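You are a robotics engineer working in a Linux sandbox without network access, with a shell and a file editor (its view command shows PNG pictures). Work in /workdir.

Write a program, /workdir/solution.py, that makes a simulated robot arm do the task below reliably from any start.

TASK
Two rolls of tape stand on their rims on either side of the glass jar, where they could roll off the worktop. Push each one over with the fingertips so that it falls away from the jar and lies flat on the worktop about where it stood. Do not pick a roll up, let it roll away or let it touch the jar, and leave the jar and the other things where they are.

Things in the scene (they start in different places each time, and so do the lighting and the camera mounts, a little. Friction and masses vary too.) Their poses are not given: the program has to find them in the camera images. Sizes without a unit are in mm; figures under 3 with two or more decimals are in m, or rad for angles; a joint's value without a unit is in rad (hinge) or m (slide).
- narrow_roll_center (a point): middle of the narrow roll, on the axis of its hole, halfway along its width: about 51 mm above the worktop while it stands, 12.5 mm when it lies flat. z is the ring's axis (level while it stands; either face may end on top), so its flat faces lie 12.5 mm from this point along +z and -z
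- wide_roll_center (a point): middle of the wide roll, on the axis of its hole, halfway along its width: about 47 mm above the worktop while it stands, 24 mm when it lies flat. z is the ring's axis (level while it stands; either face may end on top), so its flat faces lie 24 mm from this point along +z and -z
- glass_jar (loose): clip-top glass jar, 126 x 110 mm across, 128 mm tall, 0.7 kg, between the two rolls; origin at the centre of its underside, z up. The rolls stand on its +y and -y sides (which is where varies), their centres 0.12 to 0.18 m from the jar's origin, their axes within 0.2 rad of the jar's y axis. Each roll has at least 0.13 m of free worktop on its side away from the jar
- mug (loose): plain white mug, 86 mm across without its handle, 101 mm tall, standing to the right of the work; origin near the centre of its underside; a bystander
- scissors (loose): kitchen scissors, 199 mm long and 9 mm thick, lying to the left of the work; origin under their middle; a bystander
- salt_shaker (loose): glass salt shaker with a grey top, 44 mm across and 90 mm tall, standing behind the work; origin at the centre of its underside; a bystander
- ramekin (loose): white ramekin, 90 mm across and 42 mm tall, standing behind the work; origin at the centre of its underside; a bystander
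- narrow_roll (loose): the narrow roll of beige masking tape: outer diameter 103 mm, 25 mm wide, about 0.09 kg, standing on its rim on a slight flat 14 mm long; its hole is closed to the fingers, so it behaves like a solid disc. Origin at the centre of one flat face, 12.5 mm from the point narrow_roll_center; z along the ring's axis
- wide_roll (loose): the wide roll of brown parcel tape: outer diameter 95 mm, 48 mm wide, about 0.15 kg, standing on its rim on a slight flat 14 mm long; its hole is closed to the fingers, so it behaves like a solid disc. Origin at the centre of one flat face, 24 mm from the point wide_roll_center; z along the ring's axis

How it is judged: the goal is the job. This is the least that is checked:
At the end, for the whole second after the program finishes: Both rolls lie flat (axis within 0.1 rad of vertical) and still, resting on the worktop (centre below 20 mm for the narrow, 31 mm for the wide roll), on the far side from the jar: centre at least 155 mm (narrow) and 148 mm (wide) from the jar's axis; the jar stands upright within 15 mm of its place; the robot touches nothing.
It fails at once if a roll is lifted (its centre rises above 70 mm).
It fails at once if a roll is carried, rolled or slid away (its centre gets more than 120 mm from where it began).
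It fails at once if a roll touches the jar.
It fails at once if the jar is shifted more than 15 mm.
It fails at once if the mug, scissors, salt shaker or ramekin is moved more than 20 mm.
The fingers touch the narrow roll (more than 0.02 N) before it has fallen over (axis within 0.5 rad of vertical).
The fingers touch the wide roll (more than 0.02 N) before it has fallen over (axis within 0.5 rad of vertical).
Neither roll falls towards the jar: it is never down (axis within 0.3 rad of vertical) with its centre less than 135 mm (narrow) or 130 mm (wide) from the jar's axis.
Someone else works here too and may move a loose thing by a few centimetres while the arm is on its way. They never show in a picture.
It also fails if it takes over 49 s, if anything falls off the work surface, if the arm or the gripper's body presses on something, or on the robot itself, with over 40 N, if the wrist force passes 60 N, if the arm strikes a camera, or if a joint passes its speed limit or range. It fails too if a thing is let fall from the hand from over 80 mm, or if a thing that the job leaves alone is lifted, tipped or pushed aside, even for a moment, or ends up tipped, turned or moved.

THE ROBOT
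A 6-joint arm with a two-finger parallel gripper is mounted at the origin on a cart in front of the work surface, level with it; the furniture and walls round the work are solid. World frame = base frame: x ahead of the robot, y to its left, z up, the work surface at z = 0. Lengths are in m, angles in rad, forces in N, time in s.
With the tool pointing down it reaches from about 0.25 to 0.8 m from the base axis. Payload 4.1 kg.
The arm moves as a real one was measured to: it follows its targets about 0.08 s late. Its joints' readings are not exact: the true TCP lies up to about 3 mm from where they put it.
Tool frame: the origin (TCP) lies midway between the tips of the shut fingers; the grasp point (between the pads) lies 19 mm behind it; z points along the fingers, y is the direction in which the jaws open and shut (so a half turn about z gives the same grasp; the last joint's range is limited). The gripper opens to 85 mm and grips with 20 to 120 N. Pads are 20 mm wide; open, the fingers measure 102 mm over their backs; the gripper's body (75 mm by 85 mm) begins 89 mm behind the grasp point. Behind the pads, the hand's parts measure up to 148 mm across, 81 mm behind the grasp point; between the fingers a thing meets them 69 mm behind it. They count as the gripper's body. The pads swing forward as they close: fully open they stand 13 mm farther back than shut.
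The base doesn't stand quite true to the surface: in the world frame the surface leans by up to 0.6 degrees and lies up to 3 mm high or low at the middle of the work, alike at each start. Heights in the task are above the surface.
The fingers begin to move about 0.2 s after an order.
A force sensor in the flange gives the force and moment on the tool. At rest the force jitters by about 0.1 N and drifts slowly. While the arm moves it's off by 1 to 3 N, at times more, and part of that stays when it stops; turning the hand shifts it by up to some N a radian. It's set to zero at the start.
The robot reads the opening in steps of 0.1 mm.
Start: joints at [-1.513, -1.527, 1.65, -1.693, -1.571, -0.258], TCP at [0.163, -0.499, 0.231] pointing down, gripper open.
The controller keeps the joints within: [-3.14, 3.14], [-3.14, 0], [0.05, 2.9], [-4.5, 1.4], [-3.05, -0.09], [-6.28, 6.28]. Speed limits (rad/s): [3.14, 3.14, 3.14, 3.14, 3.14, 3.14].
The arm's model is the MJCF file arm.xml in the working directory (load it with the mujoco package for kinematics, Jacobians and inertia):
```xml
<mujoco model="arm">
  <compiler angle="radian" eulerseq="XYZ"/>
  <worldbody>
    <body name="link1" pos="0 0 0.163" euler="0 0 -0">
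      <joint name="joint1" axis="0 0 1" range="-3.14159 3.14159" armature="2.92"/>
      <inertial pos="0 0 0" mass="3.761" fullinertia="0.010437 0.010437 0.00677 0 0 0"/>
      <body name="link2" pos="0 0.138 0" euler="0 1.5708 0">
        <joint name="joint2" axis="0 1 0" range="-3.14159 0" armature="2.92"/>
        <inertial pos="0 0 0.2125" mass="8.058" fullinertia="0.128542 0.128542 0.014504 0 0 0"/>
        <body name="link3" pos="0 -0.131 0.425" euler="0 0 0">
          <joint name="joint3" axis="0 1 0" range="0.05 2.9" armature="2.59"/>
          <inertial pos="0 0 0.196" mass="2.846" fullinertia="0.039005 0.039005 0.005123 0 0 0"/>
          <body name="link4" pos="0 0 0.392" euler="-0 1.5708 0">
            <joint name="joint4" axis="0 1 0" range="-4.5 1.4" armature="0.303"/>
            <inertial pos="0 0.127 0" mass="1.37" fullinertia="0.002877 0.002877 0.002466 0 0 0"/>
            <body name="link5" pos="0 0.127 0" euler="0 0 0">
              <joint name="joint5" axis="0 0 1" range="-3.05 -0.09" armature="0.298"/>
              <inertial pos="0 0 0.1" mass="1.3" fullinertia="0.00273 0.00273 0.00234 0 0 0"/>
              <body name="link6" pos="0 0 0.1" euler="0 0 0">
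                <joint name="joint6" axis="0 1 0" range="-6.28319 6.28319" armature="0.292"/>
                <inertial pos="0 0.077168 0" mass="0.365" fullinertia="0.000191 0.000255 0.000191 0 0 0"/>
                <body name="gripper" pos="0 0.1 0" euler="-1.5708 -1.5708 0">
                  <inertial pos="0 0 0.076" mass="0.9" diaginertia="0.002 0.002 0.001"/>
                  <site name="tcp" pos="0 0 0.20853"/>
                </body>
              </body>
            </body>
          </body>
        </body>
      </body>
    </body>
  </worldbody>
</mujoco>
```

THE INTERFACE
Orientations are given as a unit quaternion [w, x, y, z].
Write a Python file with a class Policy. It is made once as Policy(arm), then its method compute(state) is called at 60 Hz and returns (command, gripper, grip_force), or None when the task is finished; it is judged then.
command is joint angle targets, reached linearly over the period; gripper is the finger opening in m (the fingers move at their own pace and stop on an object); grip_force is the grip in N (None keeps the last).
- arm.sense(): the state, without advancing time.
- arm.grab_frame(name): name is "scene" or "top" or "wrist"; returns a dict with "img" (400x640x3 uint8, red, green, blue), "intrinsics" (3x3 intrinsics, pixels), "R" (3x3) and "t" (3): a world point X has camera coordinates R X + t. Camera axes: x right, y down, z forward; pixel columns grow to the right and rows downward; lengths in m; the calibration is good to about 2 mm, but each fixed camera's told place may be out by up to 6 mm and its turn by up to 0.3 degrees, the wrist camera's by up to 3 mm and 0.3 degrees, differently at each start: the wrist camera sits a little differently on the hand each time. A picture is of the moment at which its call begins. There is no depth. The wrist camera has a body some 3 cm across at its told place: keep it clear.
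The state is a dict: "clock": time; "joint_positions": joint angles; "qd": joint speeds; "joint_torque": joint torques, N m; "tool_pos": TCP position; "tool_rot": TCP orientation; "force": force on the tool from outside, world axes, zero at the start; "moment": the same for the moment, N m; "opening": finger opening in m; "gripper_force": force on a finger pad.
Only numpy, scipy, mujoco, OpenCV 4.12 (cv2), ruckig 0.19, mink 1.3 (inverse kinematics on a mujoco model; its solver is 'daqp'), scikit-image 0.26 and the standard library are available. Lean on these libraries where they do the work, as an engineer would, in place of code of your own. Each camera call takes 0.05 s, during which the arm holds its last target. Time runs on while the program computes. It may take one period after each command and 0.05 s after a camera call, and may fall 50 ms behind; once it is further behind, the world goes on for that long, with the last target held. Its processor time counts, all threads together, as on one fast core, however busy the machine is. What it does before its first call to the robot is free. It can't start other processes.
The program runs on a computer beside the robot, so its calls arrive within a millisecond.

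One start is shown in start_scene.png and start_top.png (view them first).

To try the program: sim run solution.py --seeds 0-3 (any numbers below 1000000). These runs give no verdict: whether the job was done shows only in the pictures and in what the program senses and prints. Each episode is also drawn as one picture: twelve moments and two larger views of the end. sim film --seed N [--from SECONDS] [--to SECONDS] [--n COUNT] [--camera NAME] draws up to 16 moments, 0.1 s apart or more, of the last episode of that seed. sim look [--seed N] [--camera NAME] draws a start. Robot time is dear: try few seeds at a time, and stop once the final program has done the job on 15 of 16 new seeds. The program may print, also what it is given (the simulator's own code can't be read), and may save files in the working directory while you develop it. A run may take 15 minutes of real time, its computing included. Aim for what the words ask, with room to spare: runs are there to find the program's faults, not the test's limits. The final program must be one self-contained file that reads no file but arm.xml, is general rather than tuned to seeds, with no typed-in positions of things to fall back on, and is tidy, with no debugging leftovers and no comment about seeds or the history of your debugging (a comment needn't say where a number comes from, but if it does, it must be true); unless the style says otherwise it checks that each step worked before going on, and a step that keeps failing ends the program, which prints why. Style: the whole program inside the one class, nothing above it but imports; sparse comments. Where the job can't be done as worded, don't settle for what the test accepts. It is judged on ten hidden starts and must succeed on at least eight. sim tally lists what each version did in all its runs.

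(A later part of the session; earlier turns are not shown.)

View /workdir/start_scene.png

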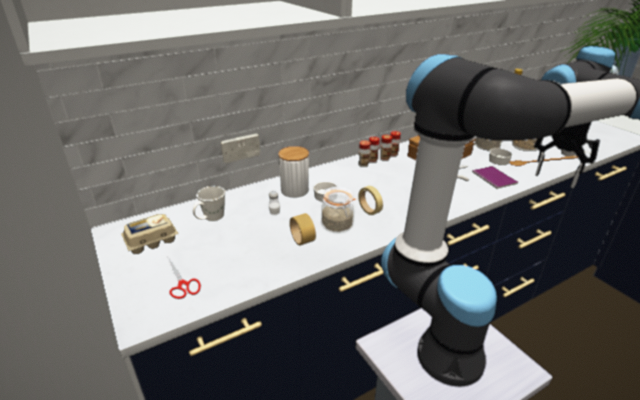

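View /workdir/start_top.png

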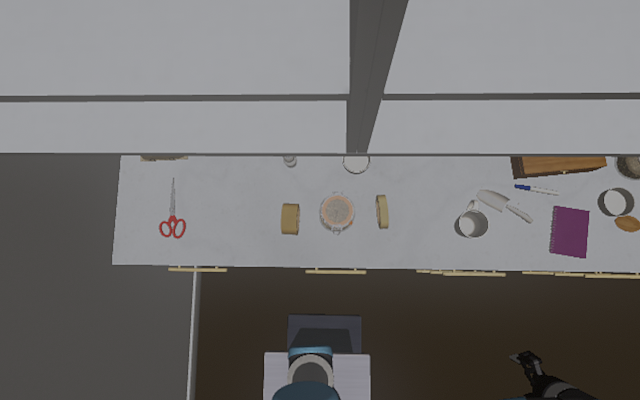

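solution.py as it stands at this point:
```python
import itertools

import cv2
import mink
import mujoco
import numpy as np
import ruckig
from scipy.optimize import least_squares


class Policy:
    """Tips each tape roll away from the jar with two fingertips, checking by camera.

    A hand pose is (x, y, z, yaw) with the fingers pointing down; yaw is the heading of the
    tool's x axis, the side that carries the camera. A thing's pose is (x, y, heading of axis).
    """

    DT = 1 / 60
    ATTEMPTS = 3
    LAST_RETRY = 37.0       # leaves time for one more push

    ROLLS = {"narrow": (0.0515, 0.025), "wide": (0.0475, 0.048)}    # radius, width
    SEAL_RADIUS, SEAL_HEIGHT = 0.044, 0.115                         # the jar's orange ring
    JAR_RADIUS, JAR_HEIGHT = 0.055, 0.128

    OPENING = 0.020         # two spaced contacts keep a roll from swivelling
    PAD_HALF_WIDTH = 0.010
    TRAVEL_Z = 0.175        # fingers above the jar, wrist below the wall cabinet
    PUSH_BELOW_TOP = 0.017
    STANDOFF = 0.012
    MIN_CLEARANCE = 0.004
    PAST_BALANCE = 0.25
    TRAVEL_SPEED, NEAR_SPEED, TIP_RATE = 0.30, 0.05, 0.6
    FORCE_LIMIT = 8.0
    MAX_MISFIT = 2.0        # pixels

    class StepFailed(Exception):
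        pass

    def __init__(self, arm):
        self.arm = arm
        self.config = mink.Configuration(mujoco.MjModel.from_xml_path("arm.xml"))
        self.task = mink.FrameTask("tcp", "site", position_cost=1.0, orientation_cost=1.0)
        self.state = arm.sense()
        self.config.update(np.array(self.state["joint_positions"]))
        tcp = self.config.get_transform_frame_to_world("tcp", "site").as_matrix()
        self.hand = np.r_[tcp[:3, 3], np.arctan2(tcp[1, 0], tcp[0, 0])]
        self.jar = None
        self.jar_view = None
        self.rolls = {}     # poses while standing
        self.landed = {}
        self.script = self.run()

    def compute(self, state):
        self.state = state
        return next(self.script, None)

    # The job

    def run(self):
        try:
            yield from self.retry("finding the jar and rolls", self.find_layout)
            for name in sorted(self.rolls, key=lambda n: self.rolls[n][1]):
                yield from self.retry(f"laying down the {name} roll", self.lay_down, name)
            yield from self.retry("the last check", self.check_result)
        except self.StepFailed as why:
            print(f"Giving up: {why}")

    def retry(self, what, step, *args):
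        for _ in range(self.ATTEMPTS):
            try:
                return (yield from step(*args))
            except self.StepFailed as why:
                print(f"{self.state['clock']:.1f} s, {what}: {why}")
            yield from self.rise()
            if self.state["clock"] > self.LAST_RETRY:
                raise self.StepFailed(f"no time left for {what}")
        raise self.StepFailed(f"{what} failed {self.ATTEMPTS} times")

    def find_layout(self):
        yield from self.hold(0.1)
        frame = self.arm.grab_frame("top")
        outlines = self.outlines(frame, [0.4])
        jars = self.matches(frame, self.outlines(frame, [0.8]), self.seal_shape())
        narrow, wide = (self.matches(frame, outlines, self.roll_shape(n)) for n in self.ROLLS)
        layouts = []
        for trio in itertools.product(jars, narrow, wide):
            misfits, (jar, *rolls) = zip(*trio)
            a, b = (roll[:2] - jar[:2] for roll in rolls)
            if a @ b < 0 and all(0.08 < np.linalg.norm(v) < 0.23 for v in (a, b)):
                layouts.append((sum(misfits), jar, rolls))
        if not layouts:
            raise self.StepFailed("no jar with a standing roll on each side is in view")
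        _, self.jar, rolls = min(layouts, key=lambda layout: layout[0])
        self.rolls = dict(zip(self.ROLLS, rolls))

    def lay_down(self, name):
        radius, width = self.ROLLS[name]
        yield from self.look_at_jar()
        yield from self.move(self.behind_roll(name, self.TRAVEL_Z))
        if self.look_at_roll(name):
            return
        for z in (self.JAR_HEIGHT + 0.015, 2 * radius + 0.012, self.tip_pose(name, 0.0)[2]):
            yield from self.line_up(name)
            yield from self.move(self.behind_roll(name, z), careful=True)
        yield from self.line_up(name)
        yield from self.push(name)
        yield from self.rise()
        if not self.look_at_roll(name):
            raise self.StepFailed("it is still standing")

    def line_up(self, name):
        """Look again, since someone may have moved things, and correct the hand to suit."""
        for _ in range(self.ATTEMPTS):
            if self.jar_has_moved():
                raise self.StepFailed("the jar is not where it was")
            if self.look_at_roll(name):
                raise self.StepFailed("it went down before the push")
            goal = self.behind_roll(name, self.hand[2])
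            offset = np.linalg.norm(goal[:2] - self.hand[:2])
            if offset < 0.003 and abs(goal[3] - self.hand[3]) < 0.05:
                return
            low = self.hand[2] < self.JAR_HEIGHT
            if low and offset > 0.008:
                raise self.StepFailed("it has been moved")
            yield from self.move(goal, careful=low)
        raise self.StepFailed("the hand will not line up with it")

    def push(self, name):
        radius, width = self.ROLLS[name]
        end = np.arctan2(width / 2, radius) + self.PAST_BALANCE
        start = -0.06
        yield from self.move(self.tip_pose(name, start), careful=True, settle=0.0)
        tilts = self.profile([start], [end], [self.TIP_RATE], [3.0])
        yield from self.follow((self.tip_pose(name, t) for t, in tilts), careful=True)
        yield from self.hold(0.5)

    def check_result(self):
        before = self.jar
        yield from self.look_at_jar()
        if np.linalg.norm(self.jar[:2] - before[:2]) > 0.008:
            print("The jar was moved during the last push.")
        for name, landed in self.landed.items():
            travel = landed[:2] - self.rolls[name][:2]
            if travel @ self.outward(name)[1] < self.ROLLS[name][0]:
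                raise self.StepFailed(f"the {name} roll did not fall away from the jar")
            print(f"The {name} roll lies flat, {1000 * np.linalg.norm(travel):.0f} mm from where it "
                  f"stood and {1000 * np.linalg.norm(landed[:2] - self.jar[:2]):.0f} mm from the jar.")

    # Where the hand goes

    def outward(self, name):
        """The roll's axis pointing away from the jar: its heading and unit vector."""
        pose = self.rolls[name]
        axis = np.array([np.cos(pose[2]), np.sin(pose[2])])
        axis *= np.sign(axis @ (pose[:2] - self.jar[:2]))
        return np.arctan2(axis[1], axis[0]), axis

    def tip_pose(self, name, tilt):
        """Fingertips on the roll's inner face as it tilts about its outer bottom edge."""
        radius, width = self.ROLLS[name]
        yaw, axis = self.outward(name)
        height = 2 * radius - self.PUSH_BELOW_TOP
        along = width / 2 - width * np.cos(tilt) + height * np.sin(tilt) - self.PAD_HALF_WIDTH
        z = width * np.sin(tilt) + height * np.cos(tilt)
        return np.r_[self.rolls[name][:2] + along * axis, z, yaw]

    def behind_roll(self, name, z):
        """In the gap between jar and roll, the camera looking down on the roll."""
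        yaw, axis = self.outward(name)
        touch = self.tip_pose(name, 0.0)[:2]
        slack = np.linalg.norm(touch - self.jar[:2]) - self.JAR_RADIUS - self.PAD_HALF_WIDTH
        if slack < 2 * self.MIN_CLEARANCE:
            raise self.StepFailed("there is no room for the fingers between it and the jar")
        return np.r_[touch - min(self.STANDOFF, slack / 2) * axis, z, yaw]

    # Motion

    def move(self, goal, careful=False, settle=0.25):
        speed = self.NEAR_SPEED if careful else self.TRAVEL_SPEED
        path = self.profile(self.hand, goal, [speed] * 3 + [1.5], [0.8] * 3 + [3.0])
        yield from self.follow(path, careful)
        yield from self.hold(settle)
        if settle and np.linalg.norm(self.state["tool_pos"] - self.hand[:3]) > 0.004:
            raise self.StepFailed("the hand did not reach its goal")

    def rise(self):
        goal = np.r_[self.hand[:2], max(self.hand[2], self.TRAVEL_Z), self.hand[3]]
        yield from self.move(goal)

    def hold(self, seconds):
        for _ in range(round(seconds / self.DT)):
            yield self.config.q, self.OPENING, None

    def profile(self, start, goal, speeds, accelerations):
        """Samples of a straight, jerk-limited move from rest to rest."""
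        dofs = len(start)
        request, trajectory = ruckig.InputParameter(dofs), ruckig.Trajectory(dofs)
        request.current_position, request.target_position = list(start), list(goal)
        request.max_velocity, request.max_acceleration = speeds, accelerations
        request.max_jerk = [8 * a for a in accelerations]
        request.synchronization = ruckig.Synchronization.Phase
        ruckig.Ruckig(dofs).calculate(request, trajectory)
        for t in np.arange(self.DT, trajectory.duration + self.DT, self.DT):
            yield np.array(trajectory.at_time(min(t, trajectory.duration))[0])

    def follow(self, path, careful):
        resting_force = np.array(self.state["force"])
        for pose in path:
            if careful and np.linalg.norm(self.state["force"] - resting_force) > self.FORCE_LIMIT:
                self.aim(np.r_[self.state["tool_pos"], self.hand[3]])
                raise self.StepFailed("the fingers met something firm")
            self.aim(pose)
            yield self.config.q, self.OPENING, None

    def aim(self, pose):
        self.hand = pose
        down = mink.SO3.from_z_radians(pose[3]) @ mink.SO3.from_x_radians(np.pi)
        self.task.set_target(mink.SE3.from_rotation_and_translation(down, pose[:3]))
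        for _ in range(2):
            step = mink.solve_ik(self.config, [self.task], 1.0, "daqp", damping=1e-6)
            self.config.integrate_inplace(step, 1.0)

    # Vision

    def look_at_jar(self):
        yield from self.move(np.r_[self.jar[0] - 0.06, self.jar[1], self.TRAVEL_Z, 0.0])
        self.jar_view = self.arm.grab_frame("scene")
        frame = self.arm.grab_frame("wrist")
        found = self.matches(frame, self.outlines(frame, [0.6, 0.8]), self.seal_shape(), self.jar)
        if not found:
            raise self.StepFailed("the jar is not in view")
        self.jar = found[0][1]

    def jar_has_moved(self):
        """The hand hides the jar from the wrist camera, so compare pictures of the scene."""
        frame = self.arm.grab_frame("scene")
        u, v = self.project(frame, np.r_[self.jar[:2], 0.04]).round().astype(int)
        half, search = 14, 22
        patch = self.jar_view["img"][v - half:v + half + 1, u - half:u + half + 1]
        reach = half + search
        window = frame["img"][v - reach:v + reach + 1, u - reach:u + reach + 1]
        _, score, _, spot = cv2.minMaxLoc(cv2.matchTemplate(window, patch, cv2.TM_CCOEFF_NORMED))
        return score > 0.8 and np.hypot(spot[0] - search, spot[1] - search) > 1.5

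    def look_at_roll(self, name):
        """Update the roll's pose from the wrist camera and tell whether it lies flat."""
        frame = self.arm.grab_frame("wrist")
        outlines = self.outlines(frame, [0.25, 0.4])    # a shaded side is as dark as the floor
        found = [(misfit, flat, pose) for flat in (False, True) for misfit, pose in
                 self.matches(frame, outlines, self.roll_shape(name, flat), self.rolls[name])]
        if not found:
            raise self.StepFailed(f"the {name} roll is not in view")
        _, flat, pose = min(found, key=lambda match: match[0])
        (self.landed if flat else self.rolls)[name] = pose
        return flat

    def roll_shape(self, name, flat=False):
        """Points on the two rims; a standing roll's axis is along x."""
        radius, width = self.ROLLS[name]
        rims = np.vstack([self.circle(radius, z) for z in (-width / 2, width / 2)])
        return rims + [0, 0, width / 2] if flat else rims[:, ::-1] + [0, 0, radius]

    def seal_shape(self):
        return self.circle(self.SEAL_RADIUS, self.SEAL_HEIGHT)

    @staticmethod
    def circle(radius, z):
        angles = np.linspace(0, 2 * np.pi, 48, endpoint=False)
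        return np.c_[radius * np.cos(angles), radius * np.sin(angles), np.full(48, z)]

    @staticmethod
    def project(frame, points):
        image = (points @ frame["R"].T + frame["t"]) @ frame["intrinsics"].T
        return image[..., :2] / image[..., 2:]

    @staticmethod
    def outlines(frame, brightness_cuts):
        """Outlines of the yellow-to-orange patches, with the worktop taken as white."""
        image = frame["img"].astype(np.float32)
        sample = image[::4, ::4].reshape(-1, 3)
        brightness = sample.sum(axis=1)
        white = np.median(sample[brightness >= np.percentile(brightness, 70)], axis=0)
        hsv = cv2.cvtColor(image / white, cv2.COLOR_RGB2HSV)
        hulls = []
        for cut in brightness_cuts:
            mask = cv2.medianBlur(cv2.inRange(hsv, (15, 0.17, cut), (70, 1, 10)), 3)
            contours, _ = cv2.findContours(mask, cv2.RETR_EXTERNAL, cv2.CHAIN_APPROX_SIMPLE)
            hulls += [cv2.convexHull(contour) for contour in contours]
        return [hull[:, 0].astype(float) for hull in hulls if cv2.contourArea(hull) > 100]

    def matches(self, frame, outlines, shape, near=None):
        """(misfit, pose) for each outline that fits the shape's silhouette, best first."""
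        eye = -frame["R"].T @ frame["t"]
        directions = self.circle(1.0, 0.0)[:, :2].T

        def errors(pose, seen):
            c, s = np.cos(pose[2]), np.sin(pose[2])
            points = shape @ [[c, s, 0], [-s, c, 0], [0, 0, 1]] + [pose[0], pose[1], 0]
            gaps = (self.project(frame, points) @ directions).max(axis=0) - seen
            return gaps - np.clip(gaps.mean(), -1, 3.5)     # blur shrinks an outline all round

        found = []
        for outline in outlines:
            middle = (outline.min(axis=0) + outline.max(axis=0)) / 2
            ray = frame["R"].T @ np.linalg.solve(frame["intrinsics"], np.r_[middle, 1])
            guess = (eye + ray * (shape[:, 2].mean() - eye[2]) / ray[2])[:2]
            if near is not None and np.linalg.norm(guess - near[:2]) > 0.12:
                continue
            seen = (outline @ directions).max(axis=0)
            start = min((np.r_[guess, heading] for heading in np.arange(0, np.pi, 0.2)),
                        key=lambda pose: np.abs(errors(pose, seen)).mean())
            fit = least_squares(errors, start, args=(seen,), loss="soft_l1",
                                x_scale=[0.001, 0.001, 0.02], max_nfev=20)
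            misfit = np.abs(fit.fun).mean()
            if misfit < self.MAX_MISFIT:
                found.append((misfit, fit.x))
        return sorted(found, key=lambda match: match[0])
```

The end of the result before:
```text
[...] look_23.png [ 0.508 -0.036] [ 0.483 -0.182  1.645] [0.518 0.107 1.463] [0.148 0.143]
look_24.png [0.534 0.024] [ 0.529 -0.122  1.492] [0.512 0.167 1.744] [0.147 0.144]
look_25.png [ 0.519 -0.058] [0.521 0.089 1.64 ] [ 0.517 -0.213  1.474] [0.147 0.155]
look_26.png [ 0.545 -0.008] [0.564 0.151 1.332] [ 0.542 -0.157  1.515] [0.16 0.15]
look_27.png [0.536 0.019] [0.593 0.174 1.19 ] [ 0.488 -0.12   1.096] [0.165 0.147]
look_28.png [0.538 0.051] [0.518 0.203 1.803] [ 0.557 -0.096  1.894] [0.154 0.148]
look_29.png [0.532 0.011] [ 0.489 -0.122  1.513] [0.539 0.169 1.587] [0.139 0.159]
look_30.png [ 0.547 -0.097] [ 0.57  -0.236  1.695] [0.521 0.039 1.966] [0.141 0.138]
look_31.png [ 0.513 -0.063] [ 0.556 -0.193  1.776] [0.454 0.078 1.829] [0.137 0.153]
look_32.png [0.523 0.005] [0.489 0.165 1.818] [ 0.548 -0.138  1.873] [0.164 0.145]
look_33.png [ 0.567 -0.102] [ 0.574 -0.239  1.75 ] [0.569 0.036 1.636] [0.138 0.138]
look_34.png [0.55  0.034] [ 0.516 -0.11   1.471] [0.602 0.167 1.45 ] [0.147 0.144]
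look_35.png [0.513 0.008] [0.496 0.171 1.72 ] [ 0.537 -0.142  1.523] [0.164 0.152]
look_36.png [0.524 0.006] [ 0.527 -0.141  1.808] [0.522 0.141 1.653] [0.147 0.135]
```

```bash
cd /workdir; cat solution.py wrap_tail.py > dev.py; sim run dev.py --seeds 29; sim run dev.py --seeds 44
```

```text
seed 29: ran (26.11 s, 0.09 s of it while the program computed)
  peaks (forces smoothed over 0.04 s; joint_speed as a share of its limit): {'wrist_N': 1.2, 'joint_speed': 0.42}
  printed:
       0.1 z=0.231 h=0.115 0.19 [ 0.5275 -0.0005  6.876 ] 
       0.1 z=0.231 h=0.051 0.30 [ 0.4828 -0.1417  1.3921] 
       0.1 z=0.231 h=0.047 0.44 [0.5309 0.1376 1.4674] 
       2.7 z=0.175 h=0.115 0.37 [ 0.5284 -0.0005  1.7617] 
       4.8 z=0.175 h=0.051 0.28 [ 0.4845 -0.14    1.3805] 
       4.8 z=0.175 h=0.051 0.28 [ 0.4845 -0.14    1.3804] (1.0, (22, 22))
       6.0 z=0.143 h=0.051 0.28 [ 0.4845 -0.14    1.3773] (1.0, (22, 22))
       7.1 z=0.115 h=0.051 0.31 [ 0.4847 -0.1402  1.3787] (1.0, (22, 22))
       8.3 z=0.086 h=0.051 0.32 [ 0.4846 -0.1405  1.3783] (1.0, (22, 22))
      pushed narrow max F 1.88
       11.5 z=0.175 h=0.012 0.13 [ 0.4713 -0.213   1.0503] (1.0, (22, 22))
       13.6 z=0.175 h=0.115 0.35 [ 0.5284 -0.0005  2.9396] (1.0, (22, 22))
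       15.6 z=0.175 h=0.047 0.35 [0.5333 0.137  1.4741] (1.0, (22, 22))
       15.6 z=0.175 h=0.047 0.35 [0.5333 0.1371 1.4743] (1.0, (22, 22))
       16.8 z=0.143 h=0.047 0.37 [0.5336 0.1369 1.478 ] (1.0, (22, 22))
       18.1 z=0.107 h=0.047 0.35 [0.5339 0.137  1.4737] (1.0, (22, 22))
       19.2 z=0.078 h=0.047 0.44 [0.5339 0.1369 1.4723] (1.0, (22, 22))
      pushed wide max F 3.68
       22.8 z=0.175 h=0.024 0.14 [0.5427 0.2122 2.846 ] (1.0, (22, 22))
       24.7 z=0.175 h=0.115 0.35 [ 0.5284 -0.0005  2.9397] (1.0, (22, 22))
    The narrow roll lies flat, 74 mm from where it stood and 220 mm from the jar.
    The wide roll lies flat, 76 mm from where it stood and 213 mm from the jar.
    176_6446
seed 29 drawn, picture: /workdir/pics/film_12_29.png
1 run
seed 44: ran (27.19 s, 0.09 s of it while the program computed)
  peaks (forces smoothed over 0.04 s; joint_speed as a share of its limit): {'wrist_N': 1.26, 'joint_speed': 0.45}
  printed:
       0.1 z=0.231 h=0.115 0.79 [ 0.5368 -0.0501 -2.6598] 
       0.1 z=0.231 h=0.051 0.31 [ 0.5827 -0.1798  1.7847] 
       0.1 z=0.231 h=0.047 0.33 [0.4771 0.0936 1.8361] 
       2.5 z=0.175 h=0.115 0.36 [ 0.5338 -0.0466 -0.0659] 
       4.4 z=0.175 h=0.051 0.32 [ 0.5795 -0.1791  1.8102] 
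       4.4 z=0.175 h=0.051 0.32 [ 0.5795 -0.1791  1.8104] (1.0, (22, 22))
       5.1 z=0.175 h=0.051 0.21 [ 0.5795 -0.1791  1.8106] (1.0, (22, 22))
       6.3 z=0.143 h=0.051 0.31 [ 0.5797 -0.1795  1.8084] (1.0, (22, 22))
       7.4 z=0.115 h=0.051 0.21 [ 0.5798 -0.1798  1.81  ] (1.0, (22, 22))
       8.5 z=0.086 h=0.051 0.20 [ 0.5799 -0.1802  1.812 ] (1.0, (22, 22))
      pushed narrow max F 2.21
       11.7 z=0.175 h=0.012 0.15 [ 0.5979 -0.2482  3.024 ] (1.0, (22, 22))
       13.6 z=0.175 h=0.115 0.40 [ 0.5338 -0.0466 -0.0662] (1.0, (22, 22))
       15.8 z=0.175 h=0.047 0.37 [0.4709 0.0934 1.8367] (1.0, (22, 22))
       15.8 z=0.175 h=0.047 0.36 [0.4709 0.0934 1.837 ] (1.0, (22, 22))
       16.5 z=0.175 h=0.047 0.27 [0.471  0.0934 1.8401] (1.0, (22, 22))
       17.7 z=0.143 h=0.047 0.37 [0.4709 0.0935 1.8378] (0.98, (22, 22))
       18.9 z=0.107 h=0.047 0.34 [0.471  0.0937 1.8377] (0.83, (22, 22))
       20.0 z=0.078 h=0.047 0.34 [0.4709 0.0937 1.8335] (0.54, (23, 23))
      pushed wide max F 2.87
       23.6 z=0.175 h=0.024 0.29 [0.455  0.1654 1.2312] (0.54, (23, 23))
       25.8 z=0.175 h=0.115 0.39 [ 0.5338 -0.0467 -0.0627] (0.54, (23, 23))
    The narrow roll lies flat, 70 mm from where it stood and 211 mm from the jar.
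    The wide roll lies flat, 73 mm from where it stood and 226 mm from the jar.
    348_6351
seed 44 drawn, picture: /workdir/pics/film_13_44.png
1 run
```

```bash
cd /workdir; python - <<'E'
s=open('solution.py').read()
i=s.index("        _, score, _, spot");j=s.index("    def look_at_roll")
s=s[:i]+'''        scores = cv2.matchTemplate(window, patch, cv2.TM_CCOEFF_NORMED)
        return scores.max() > max(0.8, scores[search, search] + 0.15)

'''+s[j:]
s=s.replace('''            print(f"The {name} roll lies flat, {1000 * np.linalg.norm(travel):.0f} mm from where it "
                  f"stood and {1000 * np.linalg.norm(landed[:2] - self.jar[:2]):.0f} mm from the jar.")
''','''            moved, apart = 1000 * np.linalg.norm([travel, landed[:2] - self.jar[:2]], axis=1)
            print(f"The {name} roll lies flat, {moved:.0f} mm from where it stood "
                  f"and {apart:.0f} mm from the jar's axis.")
''')
open('solution.py','w').write(s)
import pickle,numpy as np
from solution import Policy
L=pickle.load(open('data/r348_6351.pkl','rb'));S=[f for n,t,f in L if n=='scene']
P=Policy.__new__(Policy);P.jar=np.array([.5338,-.0466,0]);P.jar_view=S[0]
class A:
    def grab_frame(s,n): return s.f
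P.arm=A();r=[]
for f in S: P.arm.f=f;r.append(bool(P.jar_has_moved()))
print('unmoved',r)
for d in (.01,.02,.03,.045):
    r=[]
    for a in np.arange(8)*np.pi/4:
        sh=(P.project(S[0],np.r_[P.jar[:2]+d*np.array([np.cos(a),np.sin(a)]),.04])-P.project(S[0],np.r_[P.jar[:2],.04])).round().astype(int)
        P.arm.f=dict(S[2],img=np.roll(S[2]['img'],sh[::-1],(0,1)));r.append(int(P.jar_has_moved()))
    print(d,r)
E
cat solution.py; sim run solution.py --seeds 100-107
```

```text
unmoved [False, False, False, False, False, False, False, False, False, False, False, False, False]
0.01 [1, 1, 1, 1, 1, 1, 1, 1]
0.02 [1, 1, 1, 1, 1, 1, 1, 1]
0.03 [1, 1, 1, 1, 1, 1, 1, 1]
0.045 [1, 1, 1, 1, 1, 1, 1, 1]
import itertools

import cv2
import mink
import mujoco
import numpy as np
import ruckig
from scipy.optimize import least_squares


class Policy:
    """Tips each tape roll away from the jar with two fingertips, checking by camera.

    A hand pose is (x, y, z, yaw) with the fingers pointing down; yaw is the heading of the
    tool's x axis, the side that carries the camera. A thing's pose is (x, y, heading of axis).
    """

    DT = 1 / 60
    ATTEMPTS = 3
    LAST_RETRY = 37.0       # leaves time for one more push

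    ROLLS = {"narrow": (0.0515, 0.025), "wide": (0.0475, 0.048)}    # radius, width
    SEAL_RADIUS, SEAL_HEIGHT = 0.044, 0.115                         # the jar's orange ring
    JAR_RADIUS, JAR_HEIGHT = 0.055, 0.128

    OPENING = 0.020         # two spaced contacts keep a roll from swivelling
    PAD_HALF_WIDTH = 0.010
    TRAVEL_Z = 0.175        # fingers above the jar, wrist below the wall cabinet
    PUSH_BELOW_TOP = 0.017
    STANDOFF = 0.012
    MIN_CLEARANCE = 0.004
    PAST_BALANCE = 0.25
    TRAVEL_SPEED, NEAR_SPEED, TIP_RATE = 0.30, 0.05, 0.6
    FORCE_LIMIT = 8.0
    MAX_MISFIT = 2.0        # pixels

    class StepFailed(Exception):
        pass

    def __init__(self, arm):
        self.arm = arm
        self.config = mink.Configuration(mujoco.MjModel.from_xml_path("arm.xml"))
        self.task = mink.FrameTask("tcp", "site", position_cost=1.0, orientation_cost=1.0)
        self.state = arm.sense()
        self.config.update(np.array(self.state["joint_positions"]))
        tcp = self.config.get_transform_frame_to_world("tcp", "site").as_matrix()
        self.hand = np.r_[tcp[:3, 3], np.arctan2(tcp[1, 0], tcp[0, 0])]
        self.jar = None
        self.jar_view = None
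        self.rolls = {}     # poses while standing
        self.landed = {}
        self.script = self.run()

    def compute(self, state):
        self.state = state
        return next(self.script, None)

    # The job

    def run(self):
        try:
            yield from self.retry("finding the jar and rolls", self.find_layout)
            for name in sorted(self.rolls, key=lambda n: self.rolls[n][1]):
                yield from self.retry(f"laying down the {name} roll", self.lay_down, name)
            yield from self.retry("the last check", self.check_result)
        except self.StepFailed as why:
            print(f"Giving up: {why}")

    def retry(self, what, step, *args):
        for _ in range(self.ATTEMPTS):
            try:
                return (yield from step(*args))
            except self.StepFailed as why:
                print(f"{self.state['clock']:.1f} s, {what}: {why}")
            yield from self.rise()
            if self.state["clock"] > self.LAST_RETRY:
                raise self.StepFailed(f"no time left for {what}")
        raise self.StepFailed(f"{what} failed {self.ATTEMPTS} times")

    def find_layout(self):
        yield from self.hold(0.1)
        frame = self.arm.grab_frame("top")
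        outlines = self.outlines(frame, [0.4])
        jars = self.matches(frame, self.outlines(frame, [0.8]), self.seal_shape())
        narrow, wide = (self.matches(frame, outlines, self.roll_shape(n)) for n in self.ROLLS)
        layouts = []
        for trio in itertools.product(jars, narrow, wide):
            misfits, (jar, *rolls) = zip(*trio)
            a, b = (roll[:2] - jar[:2] for roll in rolls)
            if a @ b < 0 and all(0.08 < np.linalg.norm(v) < 0.23 for v in (a, b)):
                layouts.append((sum(misfits), jar, rolls))
        if not layouts:
            raise self.StepFailed("no jar with a standing roll on each side is in view")
        _, self.jar, rolls = min(layouts, key=lambda layout: layout[0])
        self.rolls = dict(zip(self.ROLLS, rolls))

    def lay_down(self, name):
        radius, width = self.ROLLS[name]
        yield from self.look_at_jar()
        yield from self.move(self.behind_roll(name, self.TRAVEL_Z))
        if self.look_at_roll(name):
            return
        for z in (self.JAR_HEIGHT + 0.015, 2 * radius + 0.012, self.tip_pose(name, 0.0)[2]):
            yield from self.line_up(name)
            yield from self.move(self.behind_roll(name, z), careful=True)
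        yield from self.line_up(name)
        yield from self.push(name)
        yield from self.rise()
        if not self.look_at_roll(name):
            raise self.StepFailed("it is still standing")

    def line_up(self, name):
        """Look again, since someone may have moved things, and correct the hand to suit."""
        for _ in range(self.ATTEMPTS):
            if self.jar_has_moved():
                raise self.StepFailed("the jar is not where it was")
            if self.look_at_roll(name):
                raise self.StepFailed("it went down before the push")
            goal = self.behind_roll(name, self.hand[2])
            offset = np.linalg.norm(goal[:2] - self.hand[:2])
            if offset < 0.003 and abs(goal[3] - self.hand[3]) < 0.05:
                return
            low = self.hand[2] < self.JAR_HEIGHT
            if low and offset > 0.008:
                raise self.StepFailed("it has been moved")
            yield from self.move(goal, careful=low)
        raise self.StepFailed("the hand will not line up with it")

    def push(self, name):
        radius, width = self.ROLLS[name]
        end = np.arctan2(width / 2, radius) + self.PAST_BALANCE
        start = -0.06
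        yield from self.move(self.tip_pose(name, start), careful=True, settle=0.0)
        tilts = self.profile([start], [end], [self.TIP_RATE], [3.0])
        yield from self.follow((self.tip_pose(name, t) for t, in tilts), careful=True)
        yield from self.hold(0.5)

    def check_result(self):
        before = self.jar
        yield from self.look_at_jar()
        if np.linalg.norm(self.jar[:2] - before[:2]) > 0.008:
            print("The jar was moved during the last push.")
        for name, landed in self.landed.items():
            travel = landed[:2] - self.rolls[name][:2]
            if travel @ self.outward(name)[1] < self.ROLLS[name][0]:
                raise self.StepFailed(f"the {name} roll did not fall away from the jar")
            moved, apart = 1000 * np.linalg.norm([travel, landed[:2] - self.jar[:2]], axis=1)
            print(f"The {name} roll lies flat, {moved:.0f} mm from where it stood "
                  f"and {apart:.0f} mm from the jar's axis.")

    # Where the hand goes

    def outward(self, name):
        """The roll's axis pointing away from the jar: its heading and unit vector."""
        pose = self.rolls[name]
        axis = np.array([np.cos(pose[2]), np.sin(pose[2])])
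        axis *= np.sign(axis @ (pose[:2] - self.jar[:2]))
        return np.arctan2(axis[1], axis[0]), axis

    def tip_pose(self, name, tilt):
        """Fingertips on the roll's inner face as it tilts about its outer bottom edge."""
        radius, width = self.ROLLS[name]
        yaw, axis = self.outward(name)
        height = 2 * radius - self.PUSH_BELOW_TOP
        along = width / 2 - width * np.cos(tilt) + height * np.sin(tilt) - self.PAD_HALF_WIDTH
        z = width * np.sin(tilt) + height * np.cos(tilt)
        return np.r_[self.rolls[name][:2] + along * axis, z, yaw]

    def behind_roll(self, name, z):
        """In the gap between jar and roll, the camera looking down on the roll."""
        yaw, axis = self.outward(name)
        touch = self.tip_pose(name, 0.0)[:2]
        slack = np.linalg.norm(touch - self.jar[:2]) - self.JAR_RADIUS - self.PAD_HALF_WIDTH
        if slack < 2 * self.MIN_CLEARANCE:
            raise self.StepFailed("there is no room for the fingers between it and the jar")
        return np.r_[touch - min(self.STANDOFF, slack / 2) * axis, z, yaw]

    # Motion

    def move(self, goal, careful=False, settle=0.25):
        speed = self.NEAR_SPEED if careful else self.TRAVEL_SPEED
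        path = self.profile(self.hand, goal, [speed] * 3 + [1.5], [0.8] * 3 + [3.0])
        yield from self.follow(path, careful)
        yield from self.hold(settle)
        if settle and np.linalg.norm(self.state["tool_pos"] - self.hand[:3]) > 0.004:
            raise self.StepFailed("the hand did not reach its goal")

    def rise(self):
        goal = np.r_[self.hand[:2], max(self.hand[2], self.TRAVEL_Z), self.hand[3]]
        yield from self.move(goal)

    def hold(self, seconds):
        for _ in range(round(seconds / self.DT)):
            yield self.config.q, self.OPENING, None

    def profile(self, start, goal, speeds, accelerations):
        """Samples of a straight, jerk-limited move from rest to rest."""
        dofs = len(start)
        request, trajectory = ruckig.InputParameter(dofs), ruckig.Trajectory(dofs)
        request.current_position, request.target_position = list(start), list(goal)
        request.max_velocity, request.max_acceleration = speeds, accelerations
        request.max_jerk = [8 * a for a in accelerations]
        request.synchronization = ruckig.Synchronization.Phase
        ruckig.Ruckig(dofs).calculate(request, trajectory)
        for t in np.arange(self.DT, trajectory.duration + self.DT, self.DT):
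            yield np.array(trajectory.at_time(min(t, trajectory.duration))[0])

    def follow(self, path, careful):
        resting_force = np.array(self.state["force"])
        for pose in path:
            if careful and np.linalg.norm(self.state["force"] - resting_force) > self.FORCE_LIMIT:
                self.aim(np.r_[self.state["tool_pos"], self.hand[3]])
                raise self.StepFailed("the fingers met something firm")
            self.aim(pose)
            yield self.config.q, self.OPENING, None

    def aim(self, pose):
        self.hand = pose
        down = mink.SO3.from_z_radians(pose[3]) @ mink.SO3.from_x_radians(np.pi)
        self.task.set_target(mink.SE3.from_rotation_and_translation(down, pose[:3]))
        for _ in range(2):
            step = mink.solve_ik(self.config, [self.task], 1.0, "daqp", damping=1e-6)
            self.config.integrate_inplace(step, 1.0)

    # Vision

    def look_at_jar(self):
        yield from self.move(np.r_[self.jar[0] - 0.06, self.jar[1], self.TRAVEL_Z, 0.0])
        self.jar_view = self.arm.grab_frame("scene")
        frame = self.arm.grab_frame("wrist")
        found = self.matches(frame, self.outlines(frame, [0.6, 0.8]), self.seal_shape(), self.jar)
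        if not found:
            raise self.StepFailed("the jar is not in view")
        self.jar = found[0][1]

    def jar_has_moved(self):
        """The hand hides the jar from the wrist camera, so compare pictures of the scene."""
        frame = self.arm.grab_frame("scene")
        u, v = self.project(frame, np.r_[self.jar[:2], 0.04]).round().astype(int)
        half, search = 14, 22
        patch = self.jar_view["img"][v - half:v + half + 1, u - half:u + half + 1]
        reach = half + search
        window = frame["img"][v - reach:v + reach + 1, u - reach:u + reach + 1]
        scores = cv2.matchTemplate(window, patch, cv2.TM_CCOEFF_NORMED)
        return scores.max() > max(0.8, scores[search, search] + 0.15)

    def look_at_roll(self, name):
        """Update the roll's pose from the wrist camera and tell whether it lies flat."""
        frame = self.arm.grab_frame("wrist")
        outlines = self.outlines(frame, [0.25, 0.4])    # a shaded side is as dark as the floor
        found = [(misfit, flat, pose) for flat in (False, True) for misfit, pose in
                 self.matches(frame, outlines, self.roll_shape(name, flat), self.rolls[name])]
        if not found:
            raise self.StepFailed(f"the {name} roll is not in view")
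        _, flat, pose = min(found, key=lambda match: match[0])
        (self.landed if flat else self.rolls)[name] = pose
        return flat

    def roll_shape(self, name, flat=False):
        """Points on the two rims; a standing roll's axis is along x."""
        radius, width = self.ROLLS[name]
        rims = np.vstack([self.circle(radius, z) for z in (-width / 2, width / 2)])
        return rims + [0, 0, width / 2] if flat else rims[:, ::-1] + [0, 0, radius]

    def seal_shape(self):
        return self.circle(self.SEAL_RADIUS, self.SEAL_HEIGHT)

    @staticmethod
    def circle(radius, z):
        angles = np.linspace(0, 2 * np.pi, 48, endpoint=False)
        return np.c_[radius * np.cos(angles), radius * np.sin(angles), np.full(48, z)]

    @staticmethod
    def project(frame, points):
        image = (points @ frame["R"].T + frame["t"]) @ frame["intrinsics"].T
        return image[..., :2] / image[..., 2:]

    @staticmethod
    def outlines(frame, brightness_cuts):
        """Outlines of the yellow-to-orange patches, with the worktop taken as white."""
        image = frame["img"].astype(np.float32)
        sample = image[::4, ::4].reshape(-1, 3)
        brightness = sample.sum(axis=1)
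        white = np.median(sample[brightness >= np.percentile(brightness, 70)], axis=0)
        hsv = cv2.cvtColor(image / white, cv2.COLOR_RGB2HSV)
        hulls = []
        for cut in brightness_cuts:
            mask = cv2.medianBlur(cv2.inRange(hsv, (15, 0.17, cut), (70, 1, 10)), 3)
            contours, _ = cv2.findContours(mask, cv2.RETR_EXTERNAL, cv2.CHAIN_APPROX_SIMPLE)
            hulls += [cv2.convexHull(contour) for contour in contours]
        return [hull[:, 0].astype(float) for hull in hulls if cv2.contourArea(hull) > 100]

    def matches(self, frame, outlines, shape, near=None):
        """(misfit, pose) for each outline that fits the shape's silhouette, best first."""
        eye = -frame["R"].T @ frame["t"]
        directions = self.circle(1.0, 0.0)[:, :2].T

        def errors(pose, seen):
            c, s = np.cos(pose[2]), np.sin(pose[2])
            points = shape @ [[c, s, 0], [-s, c, 0], [0, 0, 1]] + [pose[0], pose[1], 0]
            gaps = (self.project(frame, points) @ directions).max(axis=0) - seen
            return gaps - np.clip(gaps.mean(), -1, 3.5)     # blur shrinks an outline all round

        found = []
        for outline in outlines:
            middle = (outline.min(axis=0) + outline.max(axis=0)) / 2
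            ray = frame["R"].T @ np.linalg.solve(frame["intrinsics"], np.r_[middle, 1])
            guess = (eye + ray * (shape[:, 2].mean() - eye[2]) / ray[2])[:2]
            if near is not None and np.linalg.norm(guess - near[:2]) > 0.12:
                continue
            seen = (outline @ directions).max(axis=0)
            start = min((np.r_[guess, heading] for heading in np.arange(0, np.pi, 0.2)),
                        key=lambda pose: np.abs(errors(pose, seen)).mean())
            fit = least_squares(errors, start, args=(seen,), loss="soft_l1",
                                x_scale=[0.001, 0.001, 0.02], max_nfev=20)
            misfit = np.abs(fit.fun).mean()
            if misfit < self.MAX_MISFIT:
                found.append((misfit, fit.x))
        return sorted(found, key=lambda match: match[0])
seed 100: ran (27.91 s, 0.12 s of it while the program computed)
  peaks (forces smoothed over 0.04 s; joint_speed as a share of its limit): {'wrist_N': 1.24, 'joint_speed': 0.43}
  printed:
    The wide roll lies flat, 77 mm from where it stood and 233 mm from the jar's axis.
    The narrow roll lies flat, 68 mm from where it stood and 228 mm from the jar's axis.
seed 101: ran (26.69 s, 0.11 s of it while the program computed)
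  peaks (forces smoothed over 0.04 s; joint_speed as a share of its limit): {'wrist_N': 1.28, 'joint_speed': 0.44}
  printed:
    The narrow roll lies flat, 70 mm from where it stood and 216 mm from the jar's axis.
    The wide roll lies flat, 72 mm from where it stood and 227 mm from the jar's axis.
seed 102: ran (27.31 s, 0.07 s of it while the program computed)
  peaks (forces smoothed over 0.04 s; joint_speed as a share of its limit): {'wrist_N': 1.21, 'joint_speed': 0.43}
  printed:
    The narrow roll lies flat, 73 mm from where it stood and 222 mm from the jar's axis.
    The wide roll lies flat, 75 mm from where it stood and 223 mm from the jar's axis.
seed 103: ran (27.21 s, 0.09 s of it while the program computed)
  peaks (forces smoothed over 0.04 s; joint_speed as a share of its limit): {'wrist_N': 1.26, 'joint_speed': 0.44}
  printed:
    The wide roll lies flat, 79 mm from where it stood and 230 mm from the jar's axis.
    The narrow roll lies flat, 67 mm from where it stood and 219 mm from the jar's axis.
seed 104: ran (27.42 s, 0.1 s of it while the program computed)
  peaks (forces smoothed over 0.04 s; joint_speed as a share of its limit): {'wrist_N': 1.22, 'joint_speed': 0.43}
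  printed:
    The wide roll lies flat, 75 mm from where it stood and 221 mm from the jar's axis.
    The narrow roll lies flat, 67 mm from where it stood and 230 mm from the jar's axis.
seed 105: ran (27.82 s, 0.08 s of it while the program computed)
  peaks (forces smoothed over 0.04 s; joint_speed as a share of its limit): {'wrist_N': 1.18, 'joint_speed': 0.42}
  printed:
    The narrow roll lies flat, 72 mm from where it stood and 215 mm from the jar's axis.
    The wide roll lies flat, 74 mm from where it stood and 219 mm from the jar's axis.
seed 106: ran (27.12 s, 0.11 s of it while the program computed)
  peaks (forces smoothed over 0.04 s; joint_speed as a share of its limit): {'wrist_N': 1.37, 'joint_speed': 0.44}
  printed:
    The wide roll lies flat, 78 mm from where it stood and 240 mm from the jar's axis.
    The narrow roll lies flat, 67 mm from where it stood and 220 mm from the jar's axis.
seed 107: ran (26.94 s, 0.11 s of it while the program computed)
  peaks (forces smoothed over 0.04 s; joint_speed as a share of its limit): {'wrist_N': 1.25, 'joint_speed': 0.42}
  printed:
    The narrow roll lies flat, 73 mm from where it stood and 207 mm from the jar's axis.
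    The wide roll lies flat, 74 mm from where it stood and 214 mm from the jar's axis.
seed 100 drawn, picture: /workdir/pics/film_21_100.png
seed 101 drawn, picture: /workdir/pics/film_21_101.png
seed 102 drawn, picture: /workdir/pics/film_21_102.png
seed 103 drawn, picture: /workdir/pics/film_21_103.png
seed 104 drawn, picture: /workdir/pics/film_21_104.png
seed 105 drawn, picture: /workdir/pics/film_21_105.png
seed 106 drawn, picture: /workdir/pics/film_21_106.png
seed 107 drawn, picture: /workdir/pics/film_21_107.png
8 run
```

```bash
cd /workdir; sim run solution.py --seeds 108-115; sim tally; python -c "
import cv2,glob,numpy as np
fs=[glob.glob(f'pics/film_*_{s}.png')[0] for s in range(100,116)]
o=[]
for s,f in zip(range(100,116),fs):
    im=cv2.imread(f);c=im[675+140:675+330,600+70:600+540].copy();cv2.putText(c,str(s),(5,20),0,.7,(0,0,255),2);o.append(c)
cv2.imwrite('m.png',np.vstack([np.hstack(o[i:i+4]) for i in range(0,16,4)]))
o=[]
for s,f in zip(range(100,116),fs):
    im=cv2.imread(f);a=im[60:180,20:220];b=im[510:630,920:1120];c=cv2.resize(np.hstack([a,b]),None,fx=1.2,fy=1.2,interpolation=cv2.INTER_CUBIC);cv2.putText(c,str(s),(5,20),0,.6,(0,0,255),2);o.append(c)
cv2.imwrite('m2.png',np.vstack([np.hstack(o[i:i+4]) for i in range(0,16,4)]))"
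```

View /workdir/m.png

View /workdir/m2.png

```text
seed 108: ran (27.22 s, 0.09 s of it while the program computed)
  peaks (forces smoothed over 0.04 s; joint_speed as a share of its limit): {'wrist_N': 1.24, 'joint_speed': 0.42}
  printed:
    The narrow roll lies flat, 73 mm from where it stood and 211 mm from the jar's axis.
    The wide roll lies flat, 76 mm from where it stood and 215 mm from the jar's axis.
seed 109: ran (27.72 s, 0.12 s of it while the program computed)
  peaks (forces smoothed over 0.04 s; joint_speed as a share of its limit): {'wrist_N': 1.2, 'joint_speed': 0.43}
  printed:
    The wide roll lies flat, 74 mm from where it stood and 216 mm from the jar's axis.
    The narrow roll lies flat, 66 mm from where it stood and 224 mm from the jar's axis.
seed 110: ran (27.67 s, 0.1 s of it while the program computed)
  peaks (forces smoothed over 0.04 s; joint_speed as a share of its limit): {'wrist_N': 1.25, 'joint_speed': 0.43}
  printed:
    The wide roll lies flat, 74 mm from where it stood and 228 mm from the jar's axis.
    The narrow roll lies flat, 66 mm from where it stood and 232 mm from the jar's axis.
seed 111: ran (27.36 s, 0.11 s of it while the program computed)
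  peaks (forces smoothed over 0.04 s; joint_speed as a share of its limit): {'wrist_N': 1.28, 'joint_speed': 0.43}
  printed:
    The wide roll lies flat, 77 mm from where it stood and 233 mm from the jar's axis.
    The narrow roll lies flat, 67 mm from where it stood and 218 mm from the jar's axis.
seed 112: ran (27.26 s, 0.09 s of it while the program computed)
  peaks (forces smoothed over 0.04 s; joint_speed as a share of its limit): {'wrist_N': 1.17, 'joint_speed': 0.42}
  printed:
    The wide roll lies flat, 76 mm from where it stood and 223 mm from the jar's axis.
    The narrow roll lies flat, 66 mm from where it stood and 227 mm from the jar's axis.
seed 113: ran (27.32 s, 0.07 s of it while the program computed)
  peaks (forces smoothed over 0.04 s; joint_speed as a share of its limit): {'wrist_N': 1.27, 'joint_speed': 0.44}
  printed:
    The narrow roll lies flat, 71 mm from where it stood and 214 mm from the jar's axis.
    The wide roll lies flat, 73 mm from where it stood and 236 mm from the jar's axis.
seed 114: ran (27.44 s, 0.09 s of it while the program computed)
  peaks (forces smoothed over 0.04 s; joint_speed as a share of its limit): {'wrist_N': 1.32, 'joint_speed': 0.45}
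  printed:
    The wide roll lies flat, 74 mm from where it stood and 233 mm from the jar's axis.
    The narrow roll lies flat, 66 mm from where it stood and 228 mm from the jar's axis.
seed 115: ran (26.61 s, 0.09 s of it while the program computed)
  peaks (forces smoothed over 0.04 s; joint_speed as a share of its limit): {'wrist_N': 1.23, 'joint_speed': 0.43}
  printed:
    The narrow roll lies flat, 71 mm from where it stood and 217 mm from the jar's axis.
    The wide roll lies flat, 73 mm from where it stood and 216 mm from the jar's axis.
seed 108 drawn, picture: /workdir/pics/film_29_108.png
seed 109 drawn, picture: /workdir/pics/film_29_109.png
seed 110 drawn, picture: /workdir/pics/film_29_110.png
seed 111 drawn, picture: /workdir/pics/film_29_111.png
seed 112 drawn, picture: /workdir/pics/film_29_112.png
seed 113 drawn, picture: /workdir/pics/film_29_113.png
seed 114 drawn, picture: /workdir/pics/film_29_114.png
seed 115 drawn, picture: /workdir/pics/film_29_115.png
8 run
version 1, probe.py: 2 runs, on seeds 0-1; peak wrist force 0 N, highest fall 0 mm, largest shift of a thing to be left alone 0 mm
version 2, probe.py: 1 runs, on seeds 1; peak wrist force 1 N, highest fall 0 mm, largest shift of a thing to be left alone 0 mm
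version 3, dev.py: 2 runs, on seeds 0-1; peak wrist force 1 N, highest fall 14 mm, largest shift of a thing to be left alone 0 mm
version 4, dev.py: 5 runs, on seeds 2-6; peak wrist force 1 N, highest fall 20 mm, largest shift of a thing to be left alone 0 mm
version 5, inj.py: 1 runs, on seeds 7; peak wrist force 1 N, highest fall 13 mm, largest shift of a thing to be left alone 0 mm
version 6, dev.py: 2 runs, on seeds 29,44; peak wrist force 1 N, highest fall 12 mm, largest shift of a thing to be left alone 0 mm
version 7, solution.py as it stands: 16 runs, on seeds 100-115; peak wrist force 1 N, highest fall 18 mm, largest shift of a thing to be left alone 0 mm
```

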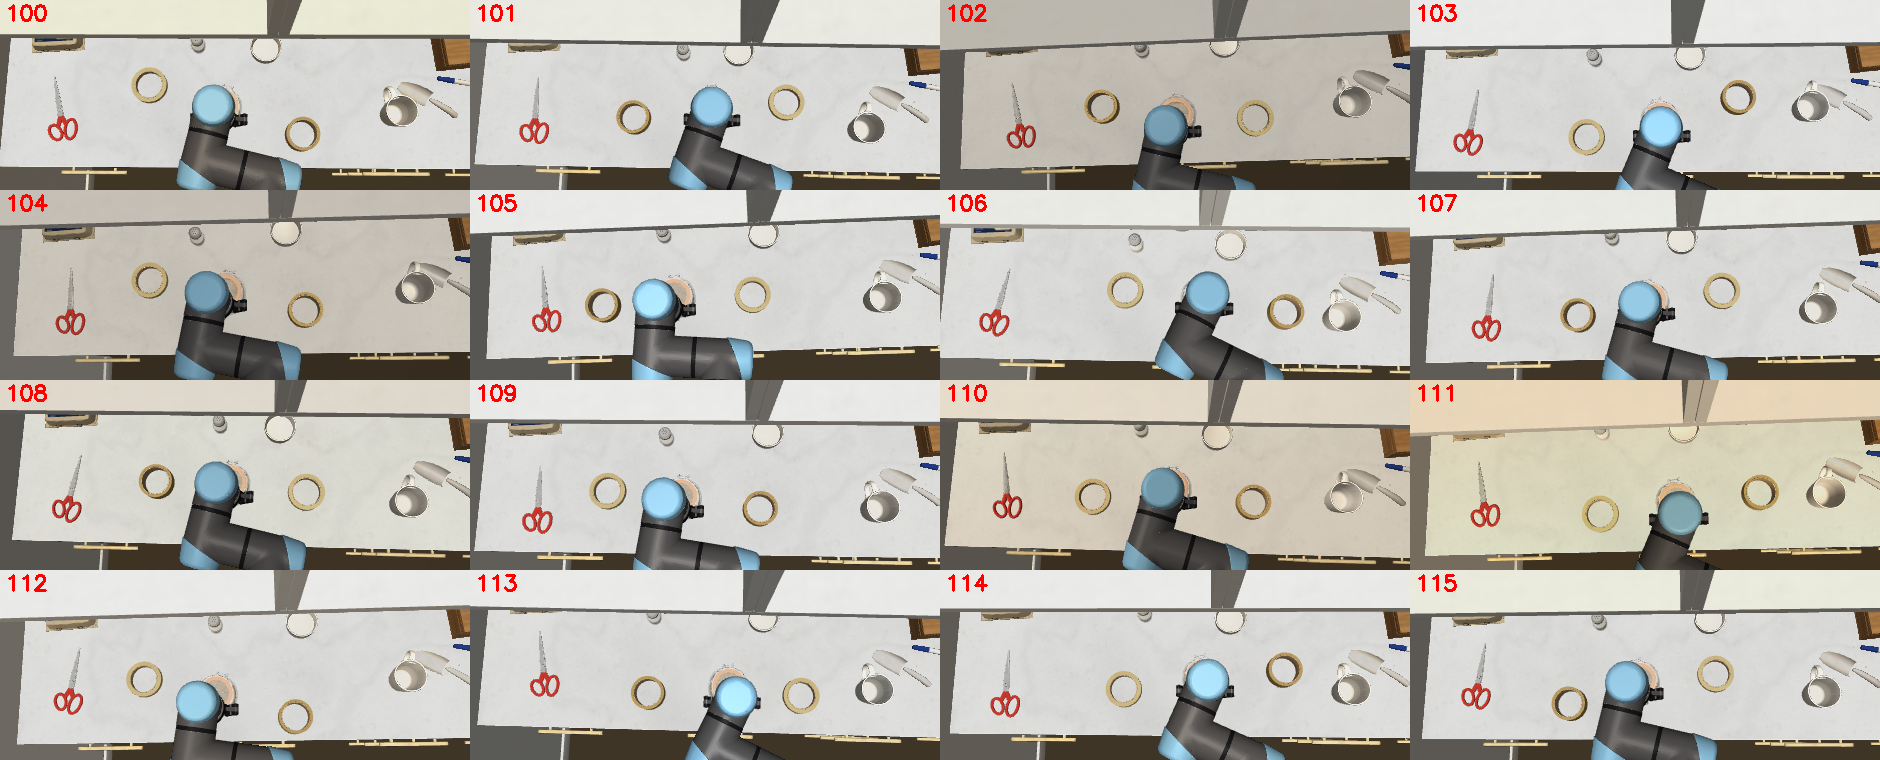

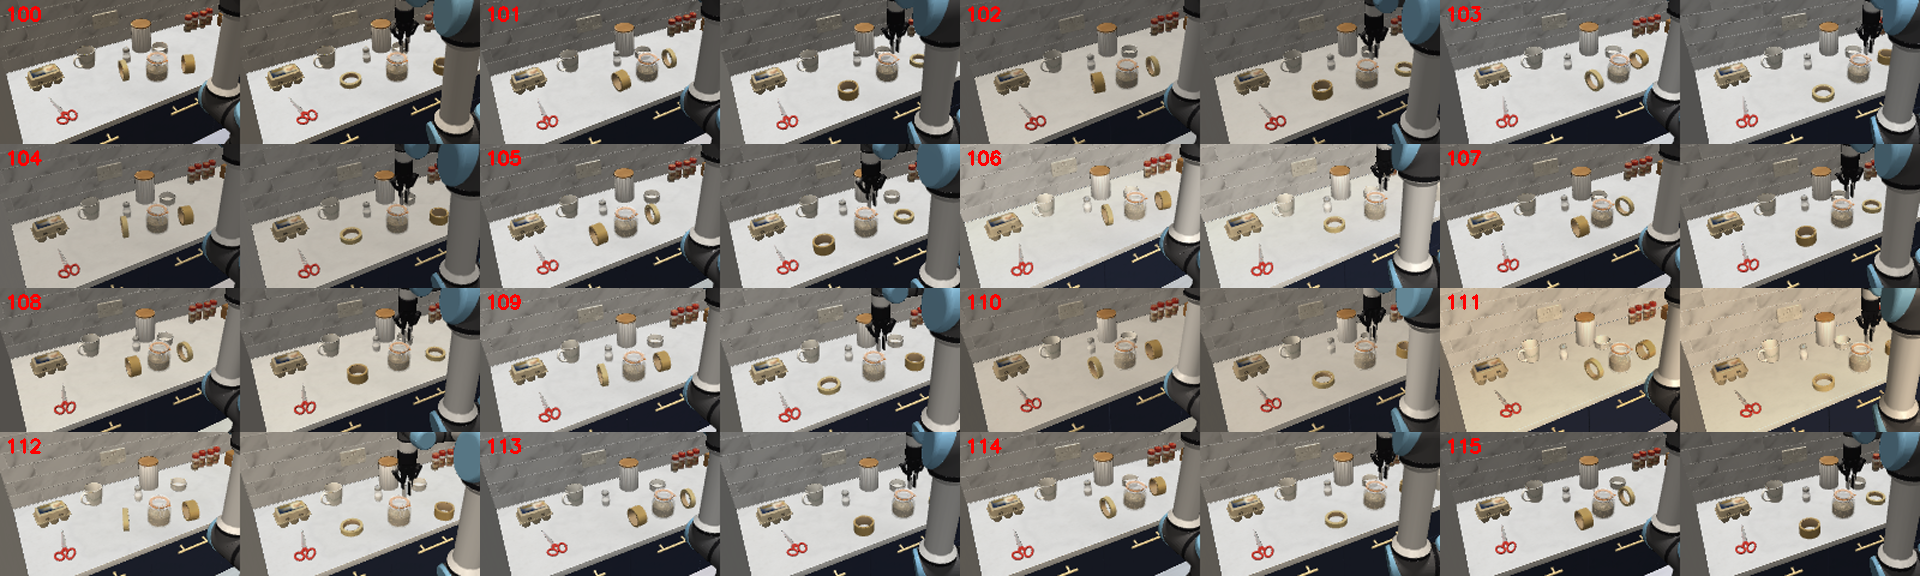

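```bash
cd /workdir; rm -rf data __pycache__ dev.py inj.py inj_tail.py wrap_tail.py probe.py geo.py geo2.py off.py off2.py off3.py seg.py seg2.py looks.txt m.png m2.png; ls
```

```text
arm.xml
pics
solution.py
start_scene.png
start_top.png
```

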